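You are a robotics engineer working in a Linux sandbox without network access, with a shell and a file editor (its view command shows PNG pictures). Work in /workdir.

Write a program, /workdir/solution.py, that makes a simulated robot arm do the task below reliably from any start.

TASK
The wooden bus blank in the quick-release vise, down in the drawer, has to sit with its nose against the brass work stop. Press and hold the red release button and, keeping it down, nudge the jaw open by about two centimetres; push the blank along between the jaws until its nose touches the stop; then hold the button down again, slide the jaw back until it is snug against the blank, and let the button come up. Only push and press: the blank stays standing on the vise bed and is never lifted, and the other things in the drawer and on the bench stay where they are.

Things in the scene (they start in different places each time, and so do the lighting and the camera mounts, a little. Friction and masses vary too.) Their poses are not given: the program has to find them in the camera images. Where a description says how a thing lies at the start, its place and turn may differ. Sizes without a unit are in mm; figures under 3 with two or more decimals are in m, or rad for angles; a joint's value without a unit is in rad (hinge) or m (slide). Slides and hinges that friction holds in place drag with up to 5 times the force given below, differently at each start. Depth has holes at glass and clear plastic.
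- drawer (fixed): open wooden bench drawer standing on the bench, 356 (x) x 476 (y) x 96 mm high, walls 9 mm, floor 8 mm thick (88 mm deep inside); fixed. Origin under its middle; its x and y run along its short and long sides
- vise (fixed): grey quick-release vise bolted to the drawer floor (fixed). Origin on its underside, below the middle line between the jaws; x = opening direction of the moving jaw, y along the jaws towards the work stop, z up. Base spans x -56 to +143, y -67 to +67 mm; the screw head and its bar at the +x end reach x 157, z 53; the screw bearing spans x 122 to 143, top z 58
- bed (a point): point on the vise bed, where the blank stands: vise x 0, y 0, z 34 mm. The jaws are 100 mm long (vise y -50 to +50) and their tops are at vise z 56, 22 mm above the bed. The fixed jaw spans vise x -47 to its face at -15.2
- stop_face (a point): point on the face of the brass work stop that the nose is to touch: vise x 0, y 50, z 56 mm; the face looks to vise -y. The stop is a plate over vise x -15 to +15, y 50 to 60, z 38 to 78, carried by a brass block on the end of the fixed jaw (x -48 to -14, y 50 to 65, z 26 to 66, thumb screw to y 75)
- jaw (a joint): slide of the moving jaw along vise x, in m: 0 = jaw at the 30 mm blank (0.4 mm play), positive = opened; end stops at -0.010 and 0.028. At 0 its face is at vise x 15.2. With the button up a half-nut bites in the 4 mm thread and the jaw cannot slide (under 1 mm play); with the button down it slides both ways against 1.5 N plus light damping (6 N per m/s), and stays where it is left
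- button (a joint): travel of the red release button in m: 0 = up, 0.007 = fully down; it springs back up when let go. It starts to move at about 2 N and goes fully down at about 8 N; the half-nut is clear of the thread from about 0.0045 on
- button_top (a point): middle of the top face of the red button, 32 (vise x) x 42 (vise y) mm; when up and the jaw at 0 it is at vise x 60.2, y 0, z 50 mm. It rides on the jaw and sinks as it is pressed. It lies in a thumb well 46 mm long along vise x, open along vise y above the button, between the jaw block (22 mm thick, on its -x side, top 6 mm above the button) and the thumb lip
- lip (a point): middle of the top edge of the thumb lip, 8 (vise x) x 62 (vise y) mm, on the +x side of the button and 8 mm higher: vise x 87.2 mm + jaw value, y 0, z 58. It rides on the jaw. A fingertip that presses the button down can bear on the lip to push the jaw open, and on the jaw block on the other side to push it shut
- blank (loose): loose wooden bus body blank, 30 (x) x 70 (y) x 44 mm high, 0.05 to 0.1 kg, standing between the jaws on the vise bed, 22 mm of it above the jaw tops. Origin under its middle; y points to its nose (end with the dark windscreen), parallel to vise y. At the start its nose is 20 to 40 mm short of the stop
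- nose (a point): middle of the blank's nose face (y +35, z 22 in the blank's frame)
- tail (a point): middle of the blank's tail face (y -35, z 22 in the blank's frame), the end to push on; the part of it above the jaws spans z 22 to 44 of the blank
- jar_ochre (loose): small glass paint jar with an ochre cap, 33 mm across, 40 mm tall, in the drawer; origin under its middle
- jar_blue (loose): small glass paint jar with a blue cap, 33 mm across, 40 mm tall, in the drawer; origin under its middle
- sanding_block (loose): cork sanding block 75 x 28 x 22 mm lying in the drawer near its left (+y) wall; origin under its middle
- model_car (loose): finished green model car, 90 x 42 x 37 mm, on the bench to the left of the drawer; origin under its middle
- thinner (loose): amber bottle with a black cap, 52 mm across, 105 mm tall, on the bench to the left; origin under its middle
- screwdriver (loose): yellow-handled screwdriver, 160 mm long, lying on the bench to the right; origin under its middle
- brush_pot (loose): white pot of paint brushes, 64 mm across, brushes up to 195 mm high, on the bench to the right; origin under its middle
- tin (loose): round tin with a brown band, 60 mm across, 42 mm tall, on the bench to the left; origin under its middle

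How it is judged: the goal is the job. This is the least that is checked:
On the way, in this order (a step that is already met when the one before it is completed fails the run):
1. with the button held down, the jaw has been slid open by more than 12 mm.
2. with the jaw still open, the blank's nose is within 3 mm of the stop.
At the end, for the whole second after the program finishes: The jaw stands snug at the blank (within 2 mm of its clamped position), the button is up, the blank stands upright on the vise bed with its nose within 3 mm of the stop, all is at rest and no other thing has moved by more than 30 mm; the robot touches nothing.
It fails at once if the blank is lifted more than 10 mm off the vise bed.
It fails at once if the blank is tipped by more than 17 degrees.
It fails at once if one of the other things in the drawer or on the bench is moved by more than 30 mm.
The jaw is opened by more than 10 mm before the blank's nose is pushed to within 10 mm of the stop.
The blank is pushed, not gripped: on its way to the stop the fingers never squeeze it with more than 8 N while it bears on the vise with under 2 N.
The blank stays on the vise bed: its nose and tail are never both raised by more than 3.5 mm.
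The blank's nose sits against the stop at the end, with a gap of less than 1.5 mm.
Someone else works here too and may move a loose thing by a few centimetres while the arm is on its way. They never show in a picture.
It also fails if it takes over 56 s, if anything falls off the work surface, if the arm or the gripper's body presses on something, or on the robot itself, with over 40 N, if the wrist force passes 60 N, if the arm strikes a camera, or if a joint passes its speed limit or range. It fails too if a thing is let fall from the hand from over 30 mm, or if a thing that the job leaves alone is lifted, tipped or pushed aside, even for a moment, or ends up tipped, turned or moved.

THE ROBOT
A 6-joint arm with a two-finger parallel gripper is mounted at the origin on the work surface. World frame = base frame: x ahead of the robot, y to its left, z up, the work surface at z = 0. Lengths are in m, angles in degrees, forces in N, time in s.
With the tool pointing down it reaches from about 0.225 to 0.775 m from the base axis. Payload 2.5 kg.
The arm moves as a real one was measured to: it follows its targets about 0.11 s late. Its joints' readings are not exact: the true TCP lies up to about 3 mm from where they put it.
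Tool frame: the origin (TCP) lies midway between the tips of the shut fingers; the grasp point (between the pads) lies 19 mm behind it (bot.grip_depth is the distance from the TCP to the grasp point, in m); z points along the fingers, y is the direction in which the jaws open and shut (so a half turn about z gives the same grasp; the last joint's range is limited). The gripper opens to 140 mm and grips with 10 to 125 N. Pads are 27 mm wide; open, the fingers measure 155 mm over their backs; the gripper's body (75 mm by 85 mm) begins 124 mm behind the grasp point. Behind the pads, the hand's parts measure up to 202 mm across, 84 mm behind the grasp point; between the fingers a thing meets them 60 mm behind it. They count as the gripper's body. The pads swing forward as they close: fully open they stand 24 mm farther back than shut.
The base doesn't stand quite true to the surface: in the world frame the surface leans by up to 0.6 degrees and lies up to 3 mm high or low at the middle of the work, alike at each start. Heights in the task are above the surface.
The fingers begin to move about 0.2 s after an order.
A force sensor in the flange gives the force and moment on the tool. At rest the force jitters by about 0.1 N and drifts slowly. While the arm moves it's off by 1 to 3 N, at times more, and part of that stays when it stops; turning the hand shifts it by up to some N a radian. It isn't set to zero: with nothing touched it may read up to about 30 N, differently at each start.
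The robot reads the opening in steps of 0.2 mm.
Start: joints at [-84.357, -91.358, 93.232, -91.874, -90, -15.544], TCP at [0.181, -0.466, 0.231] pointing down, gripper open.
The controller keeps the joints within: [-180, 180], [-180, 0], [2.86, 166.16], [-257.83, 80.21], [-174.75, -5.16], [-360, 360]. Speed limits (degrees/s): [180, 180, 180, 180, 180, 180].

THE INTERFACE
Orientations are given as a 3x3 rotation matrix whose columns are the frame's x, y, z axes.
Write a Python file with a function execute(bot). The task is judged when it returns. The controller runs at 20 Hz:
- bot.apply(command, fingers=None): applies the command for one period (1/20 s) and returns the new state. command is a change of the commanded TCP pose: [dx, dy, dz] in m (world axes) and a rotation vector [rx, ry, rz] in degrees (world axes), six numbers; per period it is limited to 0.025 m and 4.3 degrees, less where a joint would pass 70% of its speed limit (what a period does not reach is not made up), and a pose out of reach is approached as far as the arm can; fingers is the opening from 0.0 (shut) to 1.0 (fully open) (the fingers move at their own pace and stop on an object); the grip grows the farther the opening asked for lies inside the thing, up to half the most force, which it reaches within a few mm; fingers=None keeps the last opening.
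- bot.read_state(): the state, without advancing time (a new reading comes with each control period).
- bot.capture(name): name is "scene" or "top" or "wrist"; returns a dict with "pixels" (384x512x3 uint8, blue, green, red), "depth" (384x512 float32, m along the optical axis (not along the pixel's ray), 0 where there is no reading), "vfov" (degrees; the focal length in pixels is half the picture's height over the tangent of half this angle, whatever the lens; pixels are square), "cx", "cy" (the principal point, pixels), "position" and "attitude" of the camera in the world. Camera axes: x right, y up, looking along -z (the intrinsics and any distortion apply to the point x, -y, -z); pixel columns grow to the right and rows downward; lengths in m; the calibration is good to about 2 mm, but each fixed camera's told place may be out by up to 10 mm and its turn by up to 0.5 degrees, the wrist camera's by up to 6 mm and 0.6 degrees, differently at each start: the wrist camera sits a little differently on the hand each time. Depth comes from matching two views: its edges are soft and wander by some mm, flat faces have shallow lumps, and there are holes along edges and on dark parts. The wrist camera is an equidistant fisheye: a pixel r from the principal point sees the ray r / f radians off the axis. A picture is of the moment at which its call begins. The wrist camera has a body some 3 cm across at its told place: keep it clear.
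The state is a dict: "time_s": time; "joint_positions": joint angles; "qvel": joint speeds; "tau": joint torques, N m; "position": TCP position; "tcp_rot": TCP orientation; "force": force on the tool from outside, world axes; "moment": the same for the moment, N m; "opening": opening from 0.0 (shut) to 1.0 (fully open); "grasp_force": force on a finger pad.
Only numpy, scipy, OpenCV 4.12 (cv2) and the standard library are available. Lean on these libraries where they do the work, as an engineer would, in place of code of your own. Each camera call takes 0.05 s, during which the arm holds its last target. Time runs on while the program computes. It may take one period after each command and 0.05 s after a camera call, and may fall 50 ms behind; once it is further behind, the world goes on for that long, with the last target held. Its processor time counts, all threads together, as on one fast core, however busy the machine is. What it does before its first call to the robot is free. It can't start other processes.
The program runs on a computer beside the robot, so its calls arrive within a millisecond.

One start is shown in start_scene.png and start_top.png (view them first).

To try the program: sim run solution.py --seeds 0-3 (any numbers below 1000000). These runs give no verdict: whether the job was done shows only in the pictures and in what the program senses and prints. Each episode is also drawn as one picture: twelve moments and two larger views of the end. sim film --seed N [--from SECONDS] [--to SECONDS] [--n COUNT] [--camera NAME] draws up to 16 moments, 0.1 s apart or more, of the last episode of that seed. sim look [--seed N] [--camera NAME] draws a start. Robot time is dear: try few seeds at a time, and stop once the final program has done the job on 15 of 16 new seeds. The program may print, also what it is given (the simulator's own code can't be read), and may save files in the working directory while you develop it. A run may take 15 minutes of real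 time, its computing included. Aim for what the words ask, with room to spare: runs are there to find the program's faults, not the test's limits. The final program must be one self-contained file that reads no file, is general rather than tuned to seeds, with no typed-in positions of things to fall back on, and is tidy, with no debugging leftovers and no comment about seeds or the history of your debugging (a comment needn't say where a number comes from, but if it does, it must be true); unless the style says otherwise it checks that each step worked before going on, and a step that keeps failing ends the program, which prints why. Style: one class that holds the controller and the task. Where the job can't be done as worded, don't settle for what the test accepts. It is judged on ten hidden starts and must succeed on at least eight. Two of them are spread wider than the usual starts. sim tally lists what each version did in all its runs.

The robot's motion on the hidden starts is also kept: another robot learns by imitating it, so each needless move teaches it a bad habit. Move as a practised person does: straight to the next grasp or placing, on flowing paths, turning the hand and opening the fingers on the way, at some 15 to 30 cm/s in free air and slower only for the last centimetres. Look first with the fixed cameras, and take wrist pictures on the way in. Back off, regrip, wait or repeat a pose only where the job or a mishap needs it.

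View /workdir/start_scene.png

View /workdir/start_top.png

```bash
cd /workdir; ls -la; sim --help; sim run --help; sim look --help; sim film --help; nproc; python3 -c "import matplotlib; print(matplotlib.__version__)"
```

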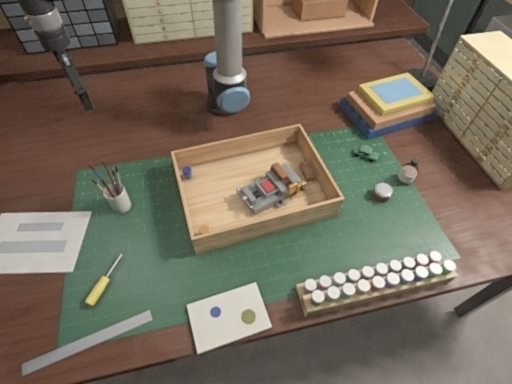

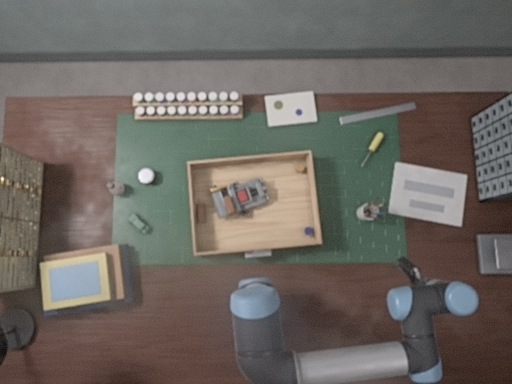

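```text
total 552
drwxr-xr-x  3 agent agent   4096 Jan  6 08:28 .
drwxr-xr-x 23 root  root    4096 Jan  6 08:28 ..
drwxr-xr-x  2 agent agent   4096 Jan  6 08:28 pics
-rw-r--r--  1 agent agent 275917 Jan  1  1970 start_scene.png
-rw-r--r--  1 agent agent 270970 Jan  1  1970 start_top.png
usage: sim [-h] {run,look,film,tally} ...

positional arguments:
  {run,look,film,tally}

options:
  -h, --help            show this help message and exit
usage: sim run [-h] [--seeds SEEDS] [--film] program

positional arguments:
  program

options:
  -h, --help     show this help message and exit
  --seeds SEEDS
  --film
usage: sim look [-h] [--seed SEED] [--camera CAMERA]

options:
  -h, --help       show this help message and exit
  --seed SEED
  --camera CAMERA
usage: sim film [-h] [--seed SEED] [--from START] [--to STOP] [--n N]
                [--camera CAMERA]

options:
  -h, --help       show this help message and exit
  --seed SEED
  --from START
  --to STOP
  --n N
  --camera CAMERA
4
Traceback (most recent call last):
  File "<string>", line 1, in <module>
    import matplotlib; print(matplotlib.__version__)
    ^^^^^^^^^^^^^^^^^
ModuleNotFoundError: No module named 'matplotlib'
```

```bash
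cd /workdir; for s in 0 1 2 3 4 5 6 7; do sim look --seed $s --camera top; done; sim look --seed 0 --camera wrist; ls pics; python3 -c "import cv2, scipy, numpy; print(cv2.__version__, scipy.__version__, numpy.__version__)"; sim tally
```

```text
picture: /workdir/pics/look_1.png
picture: /workdir/pics/look_2.png
picture: /workdir/pics/look_3.png
picture: /workdir/pics/look_4.png
picture: /workdir/pics/look_5.png
picture: /workdir/pics/look_6.png
picture: /workdir/pics/look_7.png
picture: /workdir/pics/look_8.png
picture: /workdir/pics/look_9.png
look_1.png
look_2.png
look_3.png
look_4.png
look_5.png
look_6.png
look_7.png
look_8.png
look_9.png
4.12.0 1.16.1 2.3.5
no runs yet
```

```bash
cd /workdir; python3 -c "
import cv2,numpy as np
ims=[cv2.imread(f'pics/look_{i}.png') for i in range(1,10)]
print([i.shape for i in ims])
ims=[cv2.resize(i,(512,384)) for i in ims]
cv2.imwrite('m.png',np.vstack([np.hstack(ims[i*3:i*3+3]) for i in range(3)]))"
```

View /workdir/m.png

```text
[(384, 512, 3), (384, 512, 3), (384, 512, 3), (384, 512, 3), (384, 512, 3), (384, 512, 3), (384, 512, 3), (384, 512, 3), (384, 512, 3)]
```

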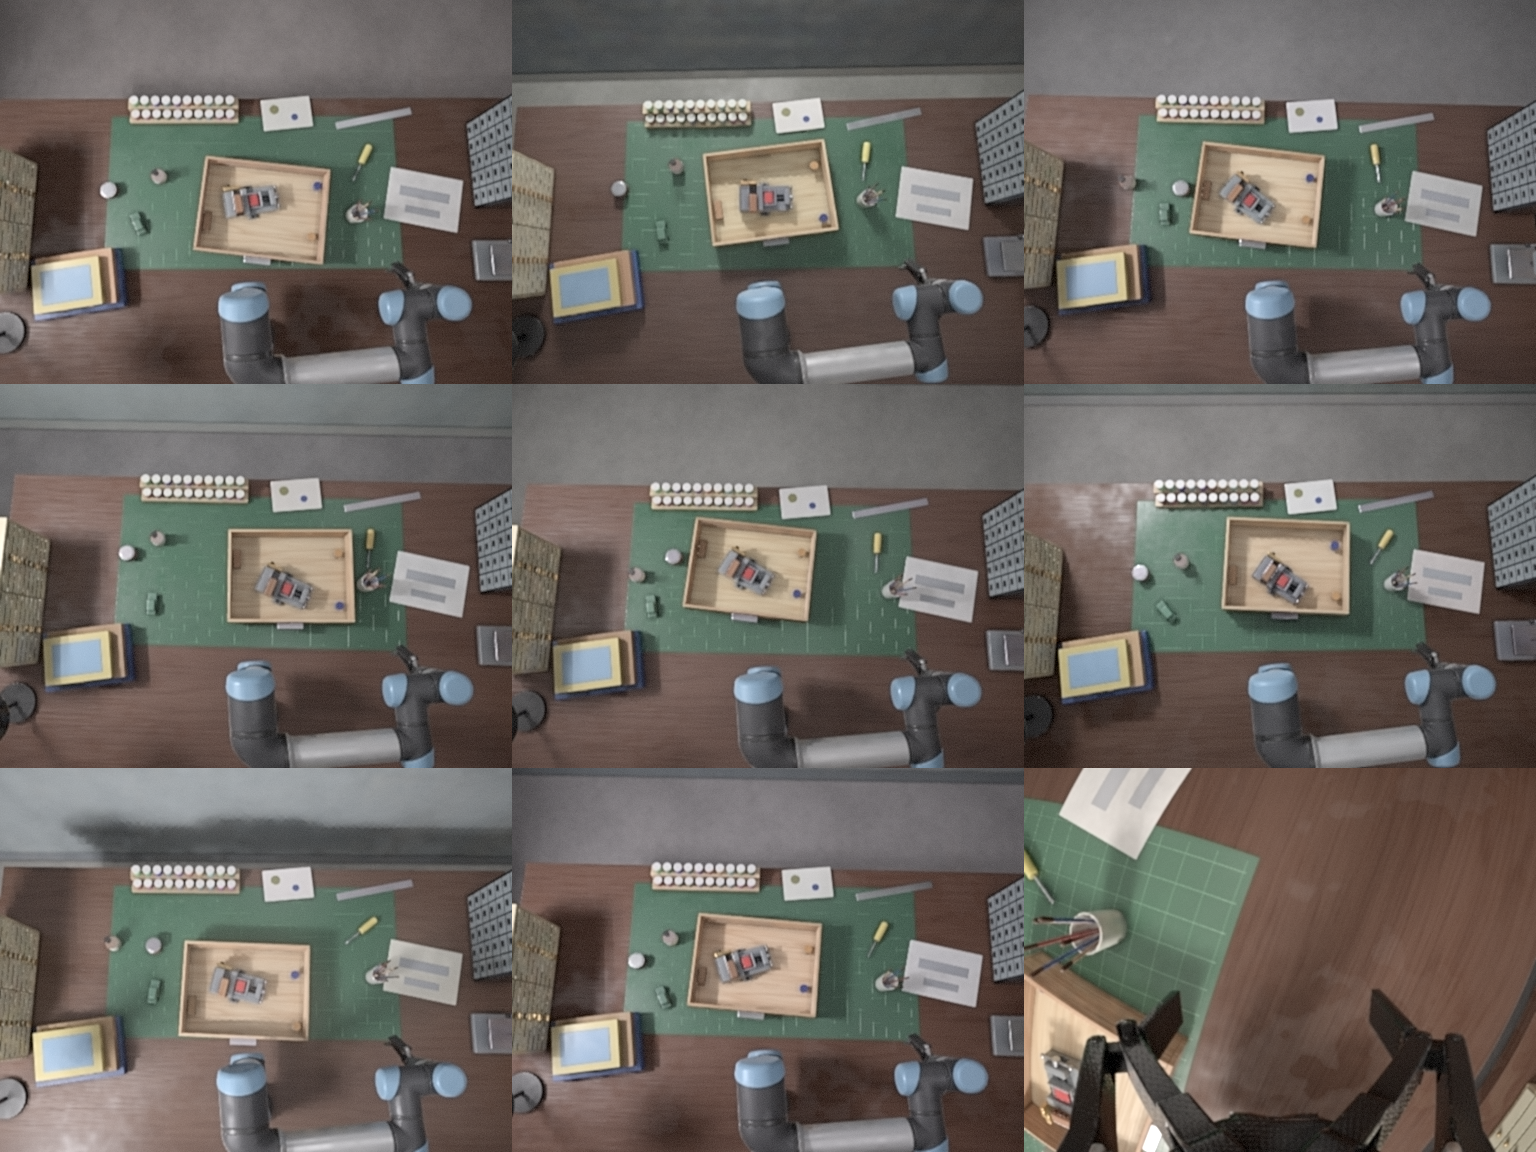

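```bash
cd /workdir; mkdir -p data; cat > probe0.py <<'E'
import numpy as np, pickle, glob
def execute(bot):
    n=len(glob.glob('/workdir/data/s_*.pkl'))
    d={k:bot.capture(k) for k in ('top','scene','wrist')}
    d['state']=bot.read_state()
    pickle.dump(d,open(f'/workdir/data/s_{n}.pkl','wb'))
    np.set_printoptions(precision=4,suppress=True)
    if n==0:
        for k in ('top','scene','wrist'):
            print(k,{a:b for a,b in d[k].items() if a not in('pixels','depth')})
        print(d['state'],bot.grip_depth,dir(bot))
E
sim run probe0.py --seeds 0-3; ls data
```

```text
seed 0: ran (1.45 s)
  peaks (forces smoothed over 0.04 s; joint_speed as a share of its limit): {'wrist_N': 0.04, 'joint_speed': 0.0}
  printed:
    top {'vfov': 50.7504634638247, 'cx': 248.4253189468987, 'cy': 193.11538282690822, 'position': array([0.2864, 0.0083, 1.595 ]), 'attitude': array([[-0.0102,  0.9864, -0.1642],
           [-0.9999, -0.0113, -0.0062],
           [-0.008 ,  0.1641,  0.9864]])}
    scene {'vfov': 59.781601947973996, 'cx': 255.75840803136035, 'cy': 191.87532090274897, 'position': array([ 1.1686, -0.1325,  0.9383]), 'attitude': array([[ 0.2333, -0.7755,  0.5866],
           [ 0.9723,  0.1776, -0.1518],
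           [ 0.0136,  0.6058,  0.7955]])}
    wrist {'vfov': 65.70646984690485, 'cx': 255.01585128818553, 'cy': 191.90542123465, 'position': array([ 0.2054, -0.5445,  0.4549]), 'attitude': array([[-0.9321,  0.3514,  0.0879],
           [-0.3622, -0.9041, -0.2269],
           [-0.0003, -0.2433,  0.9699]])}
    {'time_s': 0.15, 'joint_positions': array([-84.3575, -91.3581,  93.2317, -91.8738, -90.0002, -15.5441]), 'qvel': array([ 0.0152,  0.0152, -0.0177, -0.0451,  0.0371, -0.0247]), 'tau': array([ -0.0157, -22.2458, -23.6883,  -2.6776,  -0.0205,   0.026 ]), 'position': array([ 0.1807, -0.4662,  0.2312]), 'tcp_rot': array([[ 0.3614, -0.9324, -0.    ],
           [-0.9324, -0.3614, -0.    ],
           [ 0.    ,  0.    , -1.    ]]), 'force': array([  5.0704,   9.3934, -15.6271]), 'moment': array([ 0.2982, -0.022 ,  0.0945]), 'grasp_force': 0.0, 'opening': 0.9995571428571428} 0.0188 ['PlanningError', '__class__', '__delattr__', '__dict__', '__dir__', '__doc__', '__eq__', '__format__', '__ge__', '__getattribute__', '__getstate__', '__gt__', '__hash__', '__init__', '__init_subclass__', '__le__', '__lt__', '__module__', '__ne__', '__new__', '__reduce__', '__reduce_ex__', '__repr__', '__setattr__', '__sizeof__', '__str__', '__subclasshook__', '__weakref__', 'apply', 'capture', 'grip_depth', 'read_state']
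seed 1: ran (1.45 s)
  peaks (forces smoothed over 0.04 s; joint_speed as a share of its limit): {'wrist_N': 0.04, 'joint_speed': 0.0}
  printed:
    top {'vfov': 50.7504634638247, 'cx': 248.4253189468987, 'cy': 193.11538282690822, 'position': array([0.2641, 0.0202, 1.6131]), 'attitude': array([[-0.0198,  0.9852, -0.1705],
           [-0.9997, -0.0223, -0.0128],
           [-0.0164,  0.1702,  0.9853]])}
    scene {'vfov': 59.781601947973996, 'cx': 255.75840803136035, 'cy': 191.87532090274897, 'position': array([ 1.1729, -0.1524,  0.8959]), 'attitude': array([[ 0.2712, -0.7553,  0.5967],
           [ 0.9624,  0.2028, -0.1808],
           [ 0.0155,  0.6232,  0.7819]])}
    wrist {'vfov': 65.70646984690485, 'cx': 255.01585128818553, 'cy': 191.90542123465, 'position': array([ 0.2054, -0.5445,  0.4549]), 'attitude': array([[-0.9321,  0.3514,  0.0879],
           [-0.3622, -0.9041, -0.2269],
           [-0.0003, -0.2433,  0.9699]])}
    {'time_s': 0.15, 'joint_positions': array([-84.3568, -91.3581,  93.2317, -91.8738, -90.0002, -15.5448]), 'qvel': array([ 0.0158, -0.0388,  0.0055, -0.0216,  0.0505,  0.0531]), 'tau': array([ -0.0812, -22.1247, -23.7206,  -2.6266,   0.0383,   0.0158]), 'position': array([ 0.1807, -0.4662,  0.2312]), 'tcp_rot': array([[ 0.3614, -0.9324, -0.    ],
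           [-0.9324, -0.3614, -0.    ],
           [ 0.    ,  0.    , -1.    ]]), 'force': array([ 1.3642, -9.2609, -4.022 ]), 'moment': array([ 0.0262, -0.0019,  0.0096]), 'grasp_force': 0.0, 'opening': 0.9995571428571428} 0.0188 ['PlanningError', '__class__', '__delattr__', '__dict__', '__dir__', '__doc__', '__eq__', '__format__', '__ge__', '__getattribute__', '__getstate__', '__gt__', '__hash__', '__init__', '__init_subclass__', '__le__', '__lt__', '__module__', '__ne__', '__new__', '__reduce__', '__reduce_ex__', '__repr__', '__setattr__', '__sizeof__', '__str__', '__subclasshook__', '__weakref__', 'apply', 'capture', 'grip_depth', 'read_state']
seed 2: ran (1.45 s)
  peaks (forces smoothed over 0.04 s; joint_speed as a share of its limit): {'wrist_N': 0.04, 'joint_speed': 0.0}
  printed:
    top {'vfov': 50.7504634638247, 'cx': 248.4253189468987, 'cy': 193.11538282690822, 'position': array([0.2791, 0.0352, 1.6229]), 'attitude': array([[ 0.0139,  0.9854, -0.1699],
           [-0.9998,  0.0156,  0.0089],
           [ 0.0114,  0.1698,  0.9854]])}
    scene {'vfov': 59.781601947973996, 'cx': 255.75840803136035, 'cy': 191.87532090274897, 'position': array([ 1.1866, -0.1229,  0.9201]), 'attitude': array([[ 0.2239, -0.7736,  0.5928],
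           [ 0.9746,  0.1793, -0.1342],
           [-0.0025,  0.6078,  0.7941]])}
    wrist {'vfov': 65.70646984690485, 'cx': 255.01585128818553, 'cy': 191.90542123465, 'position': array([ 0.2054, -0.5445,  0.4549]), 'attitude': array([[-0.9321,  0.3514,  0.0879],
           [-0.3622, -0.9041, -0.2269],
           [-0.0003, -0.2433,  0.9699]])}
    {'time_s': 0.15, 'joint_positions': array([-84.3568, -91.3581,  93.231 , -91.8738, -90.0002, -15.5441]), 'qvel': array([-0.0061,  0.0117,  0.0251, -0.0053,  0.056 ,  0.0141]), 'tau': array([ -0.037 , -22.2326, -23.7121,  -2.6355,  -0.0119,  -0.0191]), 'position': array([ 0.1807, -0.4662,  0.2312]), 'tcp_rot': array([[ 0.3614, -0.9324, -0.    ],
           [-0.9324, -0.3614, -0.    ],
           [ 0.    ,  0.    , -1.    ]]), 'force': array([ -0.4771,  -3.2033, -13.3722]), 'moment': array([ 0.0798, -0.2006,  0.0468]), 'grasp_force': 0.0, 'opening': 0.9995571428571428} 0.0188 ['PlanningError', '__class__', '__delattr__', '__dict__', '__dir__', '__doc__', '__eq__', '__format__', '__ge__', '__getattribute__', '__getstate__', '__gt__', '__hash__', '__init__', '__init_subclass__', '__le__', '__lt__', '__module__', '__ne__', '__new__', '__reduce__', '__reduce_ex__', '__repr__', '__setattr__', '__sizeof__', '__str__', '__subclasshook__', '__weakref__', 'apply', 'capture', 'grip_depth', 'read_state']
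seed 3: ran (1.45 s)
  peaks (forces smoothed over 0.04 s; joint_speed as a share of its limit): {'wrist_N': 0.04, 'joint_speed': 0.0}
  printed:
    top {'vfov': 50.7504634638247, 'cx': 248.4253189468987, 'cy': 193.11538282690822, 'position': array([0.2916, 0.0186, 1.6228]), 'attitude': array([[ 0.0233,  0.9891, -0.1451],
           [-0.9997,  0.0217, -0.0128],
           [-0.0095,  0.1453,  0.9893]])}
    scene {'vfov': 59.781601947973996, 'cx': 255.75840803136035, 'cy': 191.87532090274897, 'position': array([ 1.1871, -0.1375,  0.9215]), 'attitude': array([[ 0.234 , -0.7728,  0.5899],
           [ 0.9722,  0.1853, -0.143 ],
           [ 0.0012,  0.607 ,  0.7947]])}
    wrist {'vfov': 65.70646984690485, 'cx': 255.01585128818553, 'cy': 191.90542123465, 'position': array([ 0.2054, -0.5445,  0.4549]), 'attitude': array([[-0.9321,  0.3514,  0.0879],
           [-0.3622, -0.9041, -0.2269],
           [-0.0003, -0.2433,  0.9699]])}
    {'time_s': 0.15, 'joint_positions': array([-84.3561, -91.3581,  93.2317, -91.8738, -90.0002, -15.5448]), 'qvel': array([ 0.0253,  0.0175,  0.0294, -0.0276,  0.0876,  0.0354]), 'tau': array([ -0.0573, -22.2373, -23.7268,  -2.6464,  -0.0679,  -0.0405]), 'position': array([ 0.1807, -0.4662,  0.2312]), 'tcp_rot': array([[ 0.3614, -0.9324, -0.    ],
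           [-0.9324, -0.3614, -0.    ],
           [ 0.    ,  0.    , -1.    ]]), 'force': array([4.5469, 0.1407, 0.7352]), 'moment': array([-0.008 , -0.0524,  0.0428]), 'grasp_force': 0.0, 'opening': 0.9995571428571428} 0.0188 ['PlanningError', '__class__', '__delattr__', '__dict__', '__dir__', '__doc__', '__eq__', '__format__', '__ge__', '__getattribute__', '__getstate__', '__gt__', '__hash__', '__init__', '__init_subclass__', '__le__', '__lt__', '__module__', '__ne__', '__new__', '__reduce__', '__reduce_ex__', '__repr__', '__setattr__', '__sizeof__', '__str__', '__subclasshook__', '__weakref__', 'apply', 'capture', 'grip_depth', 'read_state']
4 run
s_0.pkl
```

```bash
cd /workdir; cat > geo.py <<'E'
import numpy as np, cv2
def cloud(c,fish):
    H,W=c['depth'].shape
    f=H/2/np.tan(np.radians(c['vfov'])/2)
    u,v=np.meshgrid(np.arange(W),np.arange(H))
    x=(u-c['cx'])/f; y=(v-c['cy'])/f
    if fish:
        r=np.hypot(x,y)+1e-9; s=np.tan(r)/r; x=x*s;y=y*s
    d=c['depth']
    P=np.stack([x*d,-y*d,-d],-1)@c['attitude'].T+c['position']
    P[d==0]=np.nan
    return P
def hm(Z,lo,hi):
    im=cv2.applyColorMap((np.clip((np.nan_to_num(Z)-lo)/(hi-lo),0,1)*255).astype(np.uint8),cv2.COLORMAP_TURBO)
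    im[np.isnan(Z)]=0
    return im
E
python3 -c "
from geo import *
import pickle
d=pickle.load(open('data/s_0.pkl','rb'))
rows=[]
for k,(a,b) in (('top',(130,170)),('scene',(120,170))):
    c=d[k];P=cloud(c,0)
    s=np.s_[a:a+140,b:b+200]
    rows.append(np.hstack([cv2.resize(i[s],None,fx=4,fy=4,interpolation=cv2.INTER_NEAREST) for i in (c['pixels'],hm(P[...,2],-0.01,0.11))]))
cv2.imwrite('m.png',np.vstack(rows))
"
```

View /workdir/m.png

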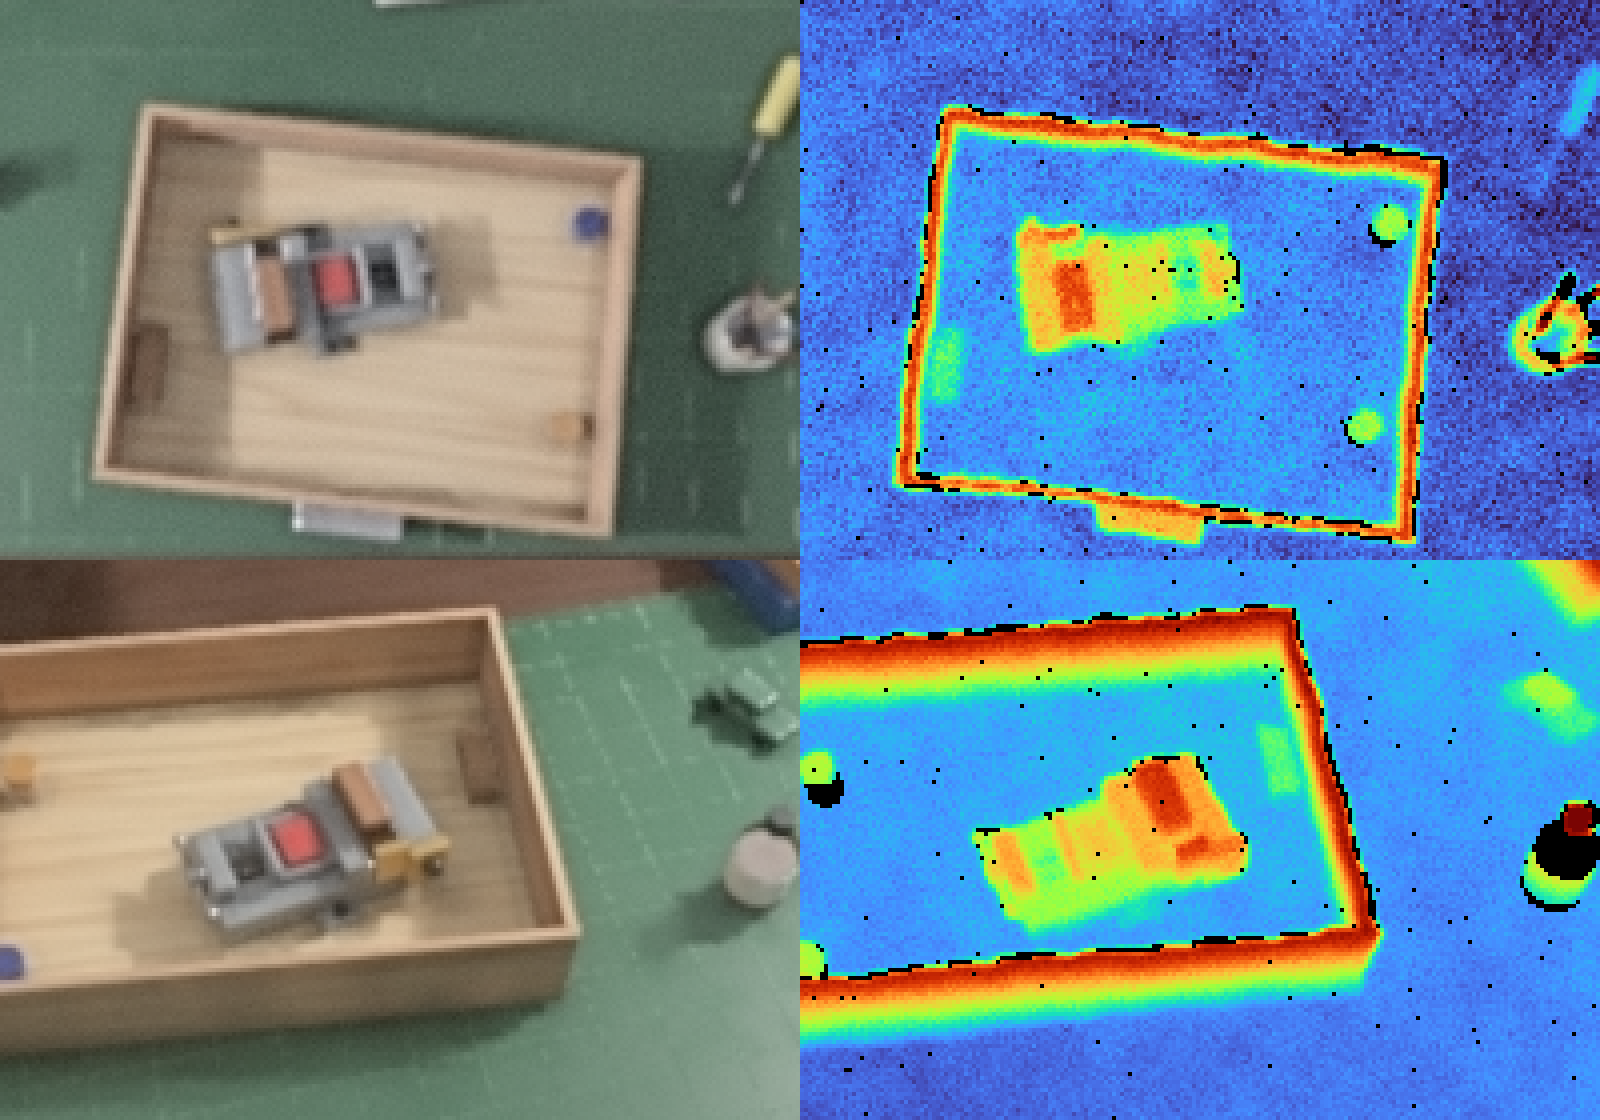

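```bash
cd /workdir; cat > probe1.py <<'E'
import numpy as np, pickle, cv2
from scipy.spatial.transform import Rotation as Ro
def cloud(c,fish):
    H,W=c['depth'].shape
    f=H/2/np.tan(np.radians(c['vfov'])/2)
    u,v=np.meshgrid(np.arange(W),np.arange(H))
    x=(u-c['cx'])/f; y=(v-c['cy'])/f
    d=c['depth']
    return np.stack([x*d,-y*d,-d],-1)@c['attitude'].T+c['position']
def Rz(a):
    c,s=np.cos(a),np.sin(a); return np.array([[c,s,0],[s,-c,0],[0,0,-1.]])
def execute(bot):
    d={k:bot.capture(k) for k in ('top','scene')}
    c=d['top'];P=cloud(c,0);im=c['pixels'].astype(int)
    red=(im[...,2]>1.6*im[...,1])&(im[...,2]>1.6*im[...,0])&(im[...,2]>110)&(abs(P[...,2]-.058)<.02)&(abs(P[...,1])<.25)&(abs(P[...,0]-.5)<.2)
    b=np.median(P[red],0)
    m=(np.linalg.norm(P[...,:2]-b[:2],axis=-1)<.115)&(P[...,2]>.035)&(P[...,2]<.075)
    n,l=cv2.connectedComponents(m.astype(np.uint8)); m=l==np.bincount(l[red]).argmax()
    w,V=np.linalg.eigh(np.cov(P[m][:,:2].T)); ax=V[:,1]*-np.sign(V[1,1]); yaw=np.arctan2(ax[1],ax[0])
    print(b,np.degrees(yaw))
    s=bot.read_state(); cur=[s['position'].copy(),np.arctan2(s['tcp_rot'][1,0],s['tcp_rot'][0,0])]
    shots=[];log=[]
    def go(p,a,T,f=0.):
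        p0,a0=cur[0].copy(),cur[1];n=int(T*20)
        for i in range(1,n+1):
            t=i/n;t=t*t*(3-2*t);q=p0+(p-p0)*t;aa=a0+(a-a0)*t
            s=bot.apply([*(q-cur[0]),0,0,np.degrees(aa-cur[1])],f);cur[:]=q,aa;log.append((q,aa,s))
        for i in range(6): log.append((q,aa,bot.apply([0]*6)))
        shots.append((bot.read_state(),bot.capture('wrist'),bot.capture('scene')))
    go(np.r_[b[:2],.23],yaw+np.pi/2,3)
    go(np.r_[b[:2],.10],yaw+np.pi/2,1)
    go(np.r_[b[:2],.10],yaw+np.pi,1.8)
    go(np.r_[b[:2],.17],yaw+np.pi,.8)
    d['shots']=shots;d['log']=log
    pickle.dump(d,open('/workdir/data/h0.pkl','wb'))
E
sim run probe1.py --seeds 0; python3 -c "
from geo import *
import pickle
d=pickle.load(open('data/h0.pkl','rb'))
rows=[]
for s,w,sc in d['shots']:
    P=cloud(w,1)
    rows.append(np.hstack([w['pixels'],hm(P[...,2],0,.12),cv2.resize(sc['pixels'][60:252,150:406],None,fx=2,fy=2)]))
cv2.imwrite('m.png',np.vstack(rows))
"
```

View /workdir/m.png

```text
seed 0: ran (9.6 s)
  peaks (forces smoothed over 0.04 s; joint_speed as a share of its limit): {'wrist_N': 0.85, 'joint_speed': 0.41}
  printed:
    [ 0.51450988 -0.00303271  0.06254112] -84.84583523841955
seed 0 drawn, picture: /workdir/pics/film_5_0.png
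1 run
```

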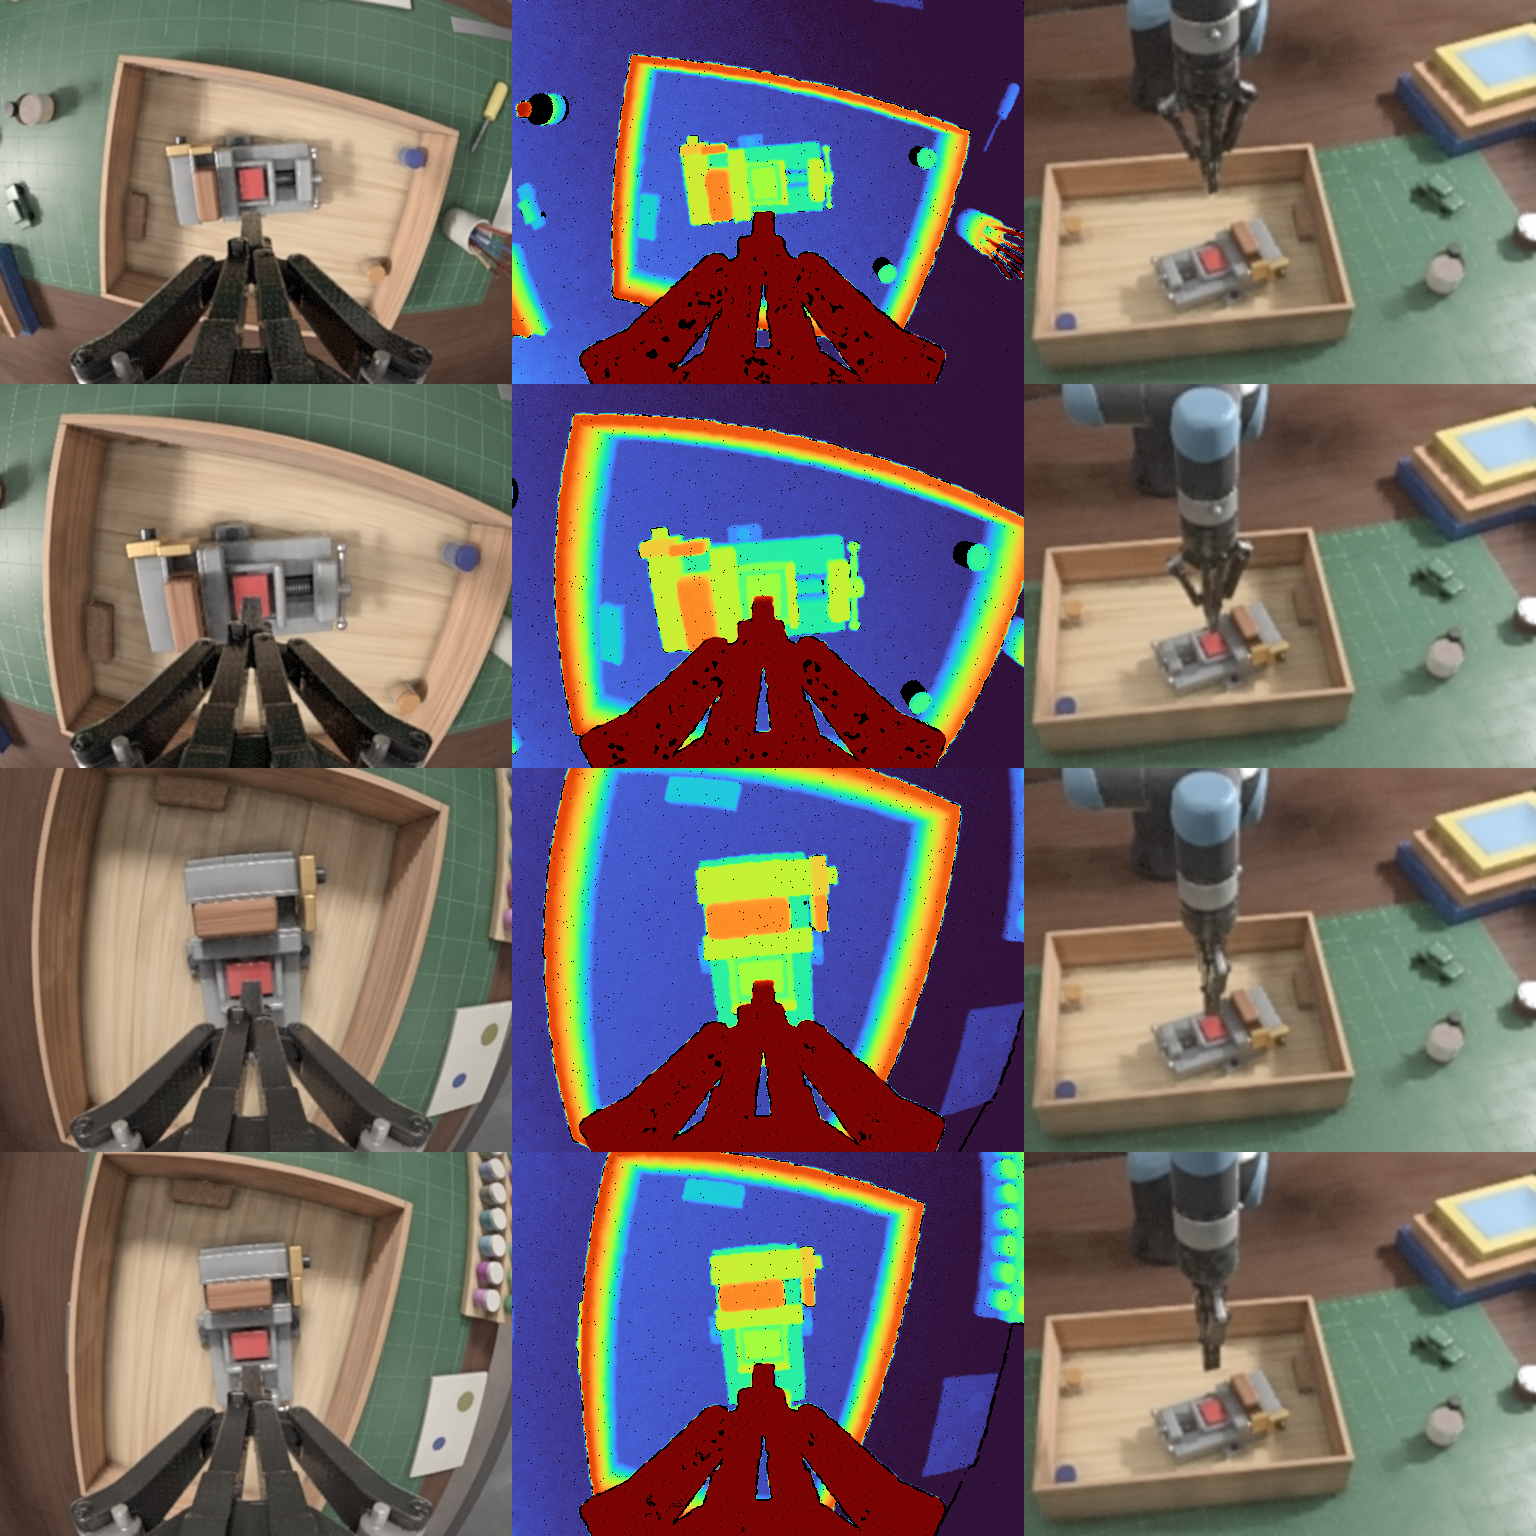

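```bash
cd /workdir; cat > a1.py <<'E'
from geo import *
import pickle
d=pickle.load(open('data/h0.pkl','rb'))
def ortho(P,V,x0,x1,y0,y1,s):
    im=np.full((int((y1-y0)*s),int((x1-x0)*s),3),255,np.uint8)
    for p,c in zip(P,V):
        cv2.circle(im,(int((p[0]-x0)*s),int((y1-p[1])*s)),2,tuple(int(k) for k in c),-1)
    for g in range(int(np.ceil(x0/10))*10,x1,10): 
        cv2.line(im,(int((g-x0)*s),0),(int((g-x0)*s),8 if g else 9999),(0,0,0)); cv2.putText(im,str(g),(int((g-x0)*s)-8,20),0,.35,(0,0,0))
    for g in range(int(np.ceil(y0/10))*10,y1,10): 
        cv2.line(im,(0,int((y1-g)*s)),(8 if g else 9999,int((y1-g)*s)),(0,0,0)); cv2.putText(im,str(g),(10,int((y1-g)*s)+4),0,.35,(0,0,0))
    return im
if __name__=='__main__':
  s,w,_=d['shots'][0]
  P=cloud(w,1).reshape(-1,3);P=P[np.isfinite(P[:,0])]
  T=(P-s['position'])@s['tcp_rot']*1000
  print('cam in tool',(w['position']-s['position'])@s['tcp_rot'], s['tcp_rot'].T@w['attitude'], s['opening'], s['grasp_force'])
  T=T[(T[:,2]<15)&(abs(T[:,0])<50)&(abs(T[:,1])<70)]
  a=ortho(np.c_[T[:,1],-T[:,2]],hm(T[:,0:1],0,30)[:,0],-60,60,-15,125,6)
  m=abs(T[:,1])<25
  b=ortho(np.c_[T[m,0],-T[m,2]],hm(T[m,1:2],-25,25)[:,0],-60,60,-15,125,6)
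  cv2.imwrite('m.png',np.hstack([a,b]))
  ims=[]
  for k in (0,1,2,3):
    s,w,_=d['shots'][k]
    P=cloud(w,1).reshape(-1,3);P=P[np.isfinite(P[:,0])]
    yaw=np.radians(-81);R=np.array([[np.cos(yaw),-np.sin(yaw),0],[np.sin(yaw),np.cos(yaw),0],[0,0,1]])
    Q=(P-[.5145,-.003,.008])@R*1000+[60,0,0]
    Q=Q[(abs(Q[:,0]-50)<130)&(abs(Q[:,1])<100)&(Q[:,2]<90)];Q=Q[np.argsort(Q[:,2])]
    ims.append(ortho(Q,hm(Q[:,2:],0,85)[:,0],-80,180,-95,95,3.5))
  cv2.imwrite('m2.png',np.vstack([np.hstack(ims[:2]),np.hstack(ims[2:])]))
  L=d['log']
  for q,a,s in L[::4]: print(round(s['time_s'],2),np.round((s['position']-q)*1000,1),np.round(s['force'],1),round(s['opening'],3),round(s['grasp_force'],1))
E
python3 a1.py
```

View /workdir/m.png

View /workdir/m2.png

View /workdir/pics/film_5_0.png

```text
cam in tool [ 0.08194422  0.0052734  -0.22374157] [[ 8.45625215e-04  9.69945028e-01  2.43322680e-01]
 [ 9.99999610e-01 -8.82287815e-04  4.16968711e-05]
 [ 2.55124309e-04  2.43322550e-01 -9.69945396e-01]] 0.0 0.0
0.15 [-0.3 -0.4  0. ] [  5.    9.4 -15.6] 1.0 0.0
0.35 [-3.9 -5.5 -0. ] [  4.2   9.2 -15.6] 0.93 0.0
0.55 [ -7.7 -10.7  -0. ] [  3.8   8.9 -16.6] 0.573 0.0
0.75 [-10.8 -15.2   0. ] [  2.7   8.9 -15.2] 0.216 0.0
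0.95 [-13.3 -18.7   0.1] [  2.1   8.4 -16. ] 0.0 0.0
1.15 [-15.1 -21.5   0.1] [  2.    9.  -15.9] 0.0 0.0
1.35 [-16.4 -23.3   0.1] [  0.1   9.1 -16.8] 0.0 0.0
1.55 [-17.  -24.3   0.1] [ -0.8   9.3 -15.9] 0.0 0.0
1.75 [-17.1 -24.4   0.1] [ -1.9   9.2 -16.7] 0.0 0.0
1.95 [-16.6 -23.7   0.1] [ -1.8   8.2 -16.3] 0.0 0.0
2.15 [-15.5 -22.1   0.1] [ -4.5   7.8 -16.2] 0.0 0.0
2.35 [-13.7 -19.5   0.1] [ -4.4   5.7 -16.4] 0.0 0.0
2.55 [-11.4 -16.1   0.1] [ -5.    5.3 -16. ] 0.0 0.0
2.75 [ -8.4 -11.8   0.1] [ -5.6   5.2 -16.1] 0.0 0.0
2.95 [-4.7 -6.6 -0. ] [ -5.5   4.7 -15.2] 0.0 0.0
3.15 [-0.7 -1.  -0. ] [ -5.7   3.7 -16.7] 0.0 0.0
3.35 [-0. -0. -0.] [ -6.2   3.6 -15.3] 0.0 0.0
3.65 [ 0.1 -0.   6.2] [ -6.5   3.8 -15.4] 0.0 0.0
3.85 [ 0.2 -0.1 16.3] [ -6.2   3.7 -14.5] 0.0 0.0
4.05 [ 0.2 -0.1 20.1] [ -6.1   4.3 -15.8] 0.0 0.0
4.25 [ 0.1 -0.  17.5] [ -5.4   3.6 -15.3] 0.0 0.0
4.45 [-0.1  0.   8.3] [ -5.7   4.1 -16.8] 0.0 0.0
4.65 [-0.1  0.   0.3] [ -6.4   4.2 -15.9] 0.0 0.0
4.95 [-0. -0. -0.] [ -6.4   4.2 -15.7] 0.0 0.0
5.15 [-0.  0. -0.] [ -7.3   3.4 -15.8] 0.0 0.0
5.35 [-0.  0. -0.] [ -6.7   3.1 -14.7] 0.0 0.0
5.55 [ 0.  0. -0.] [ -7.    1.2 -14.6] 0.0 0.0
5.75 [ 0.  0. -0.] [ -6.9  -1.7 -15.2] 0.0 0.0
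5.95 [ 0.  0. -0.] [ -5.6  -4.4 -15.5] 0.0 0.0
6.15 [-0.  0.  0.] [ -4.8  -6.1 -15.1] 0.0 0.0
6.35 [ 0.  0. -0.] [ -3.6  -8.  -15. ] 0.0 0.0
6.55 [0. 0. 0.] [ -3.   -9.5 -15.7] 0.0 0.0
6.75 [0. 0. 0.] [ -1.6  -9.  -15.4] 0.0 0.0
6.95 [ 0.  0. -0.] [ -2.2  -9.  -15.5] 0.0 0.0
7.25 [-0.1  0.  -5.1] [ -1.7  -9.4 -17.5] 0.0 0.0
7.45 [ -0.1   0.  -12.3] [ -1.2  -9.8 -16.8] 0.0 0.0
7.65 [  0.1  -0.  -13. ] [ -1.7 -10.1 -15.9] 0.0 0.0
7.85 [ 0.2 -0.  -6.7] [ -1.   -9.6 -15.1] 0.0 0.0
8.05 [ 0.1 -0.  -0.2] [ -1.3  -9.1 -16. ] 0.0 0.0
```

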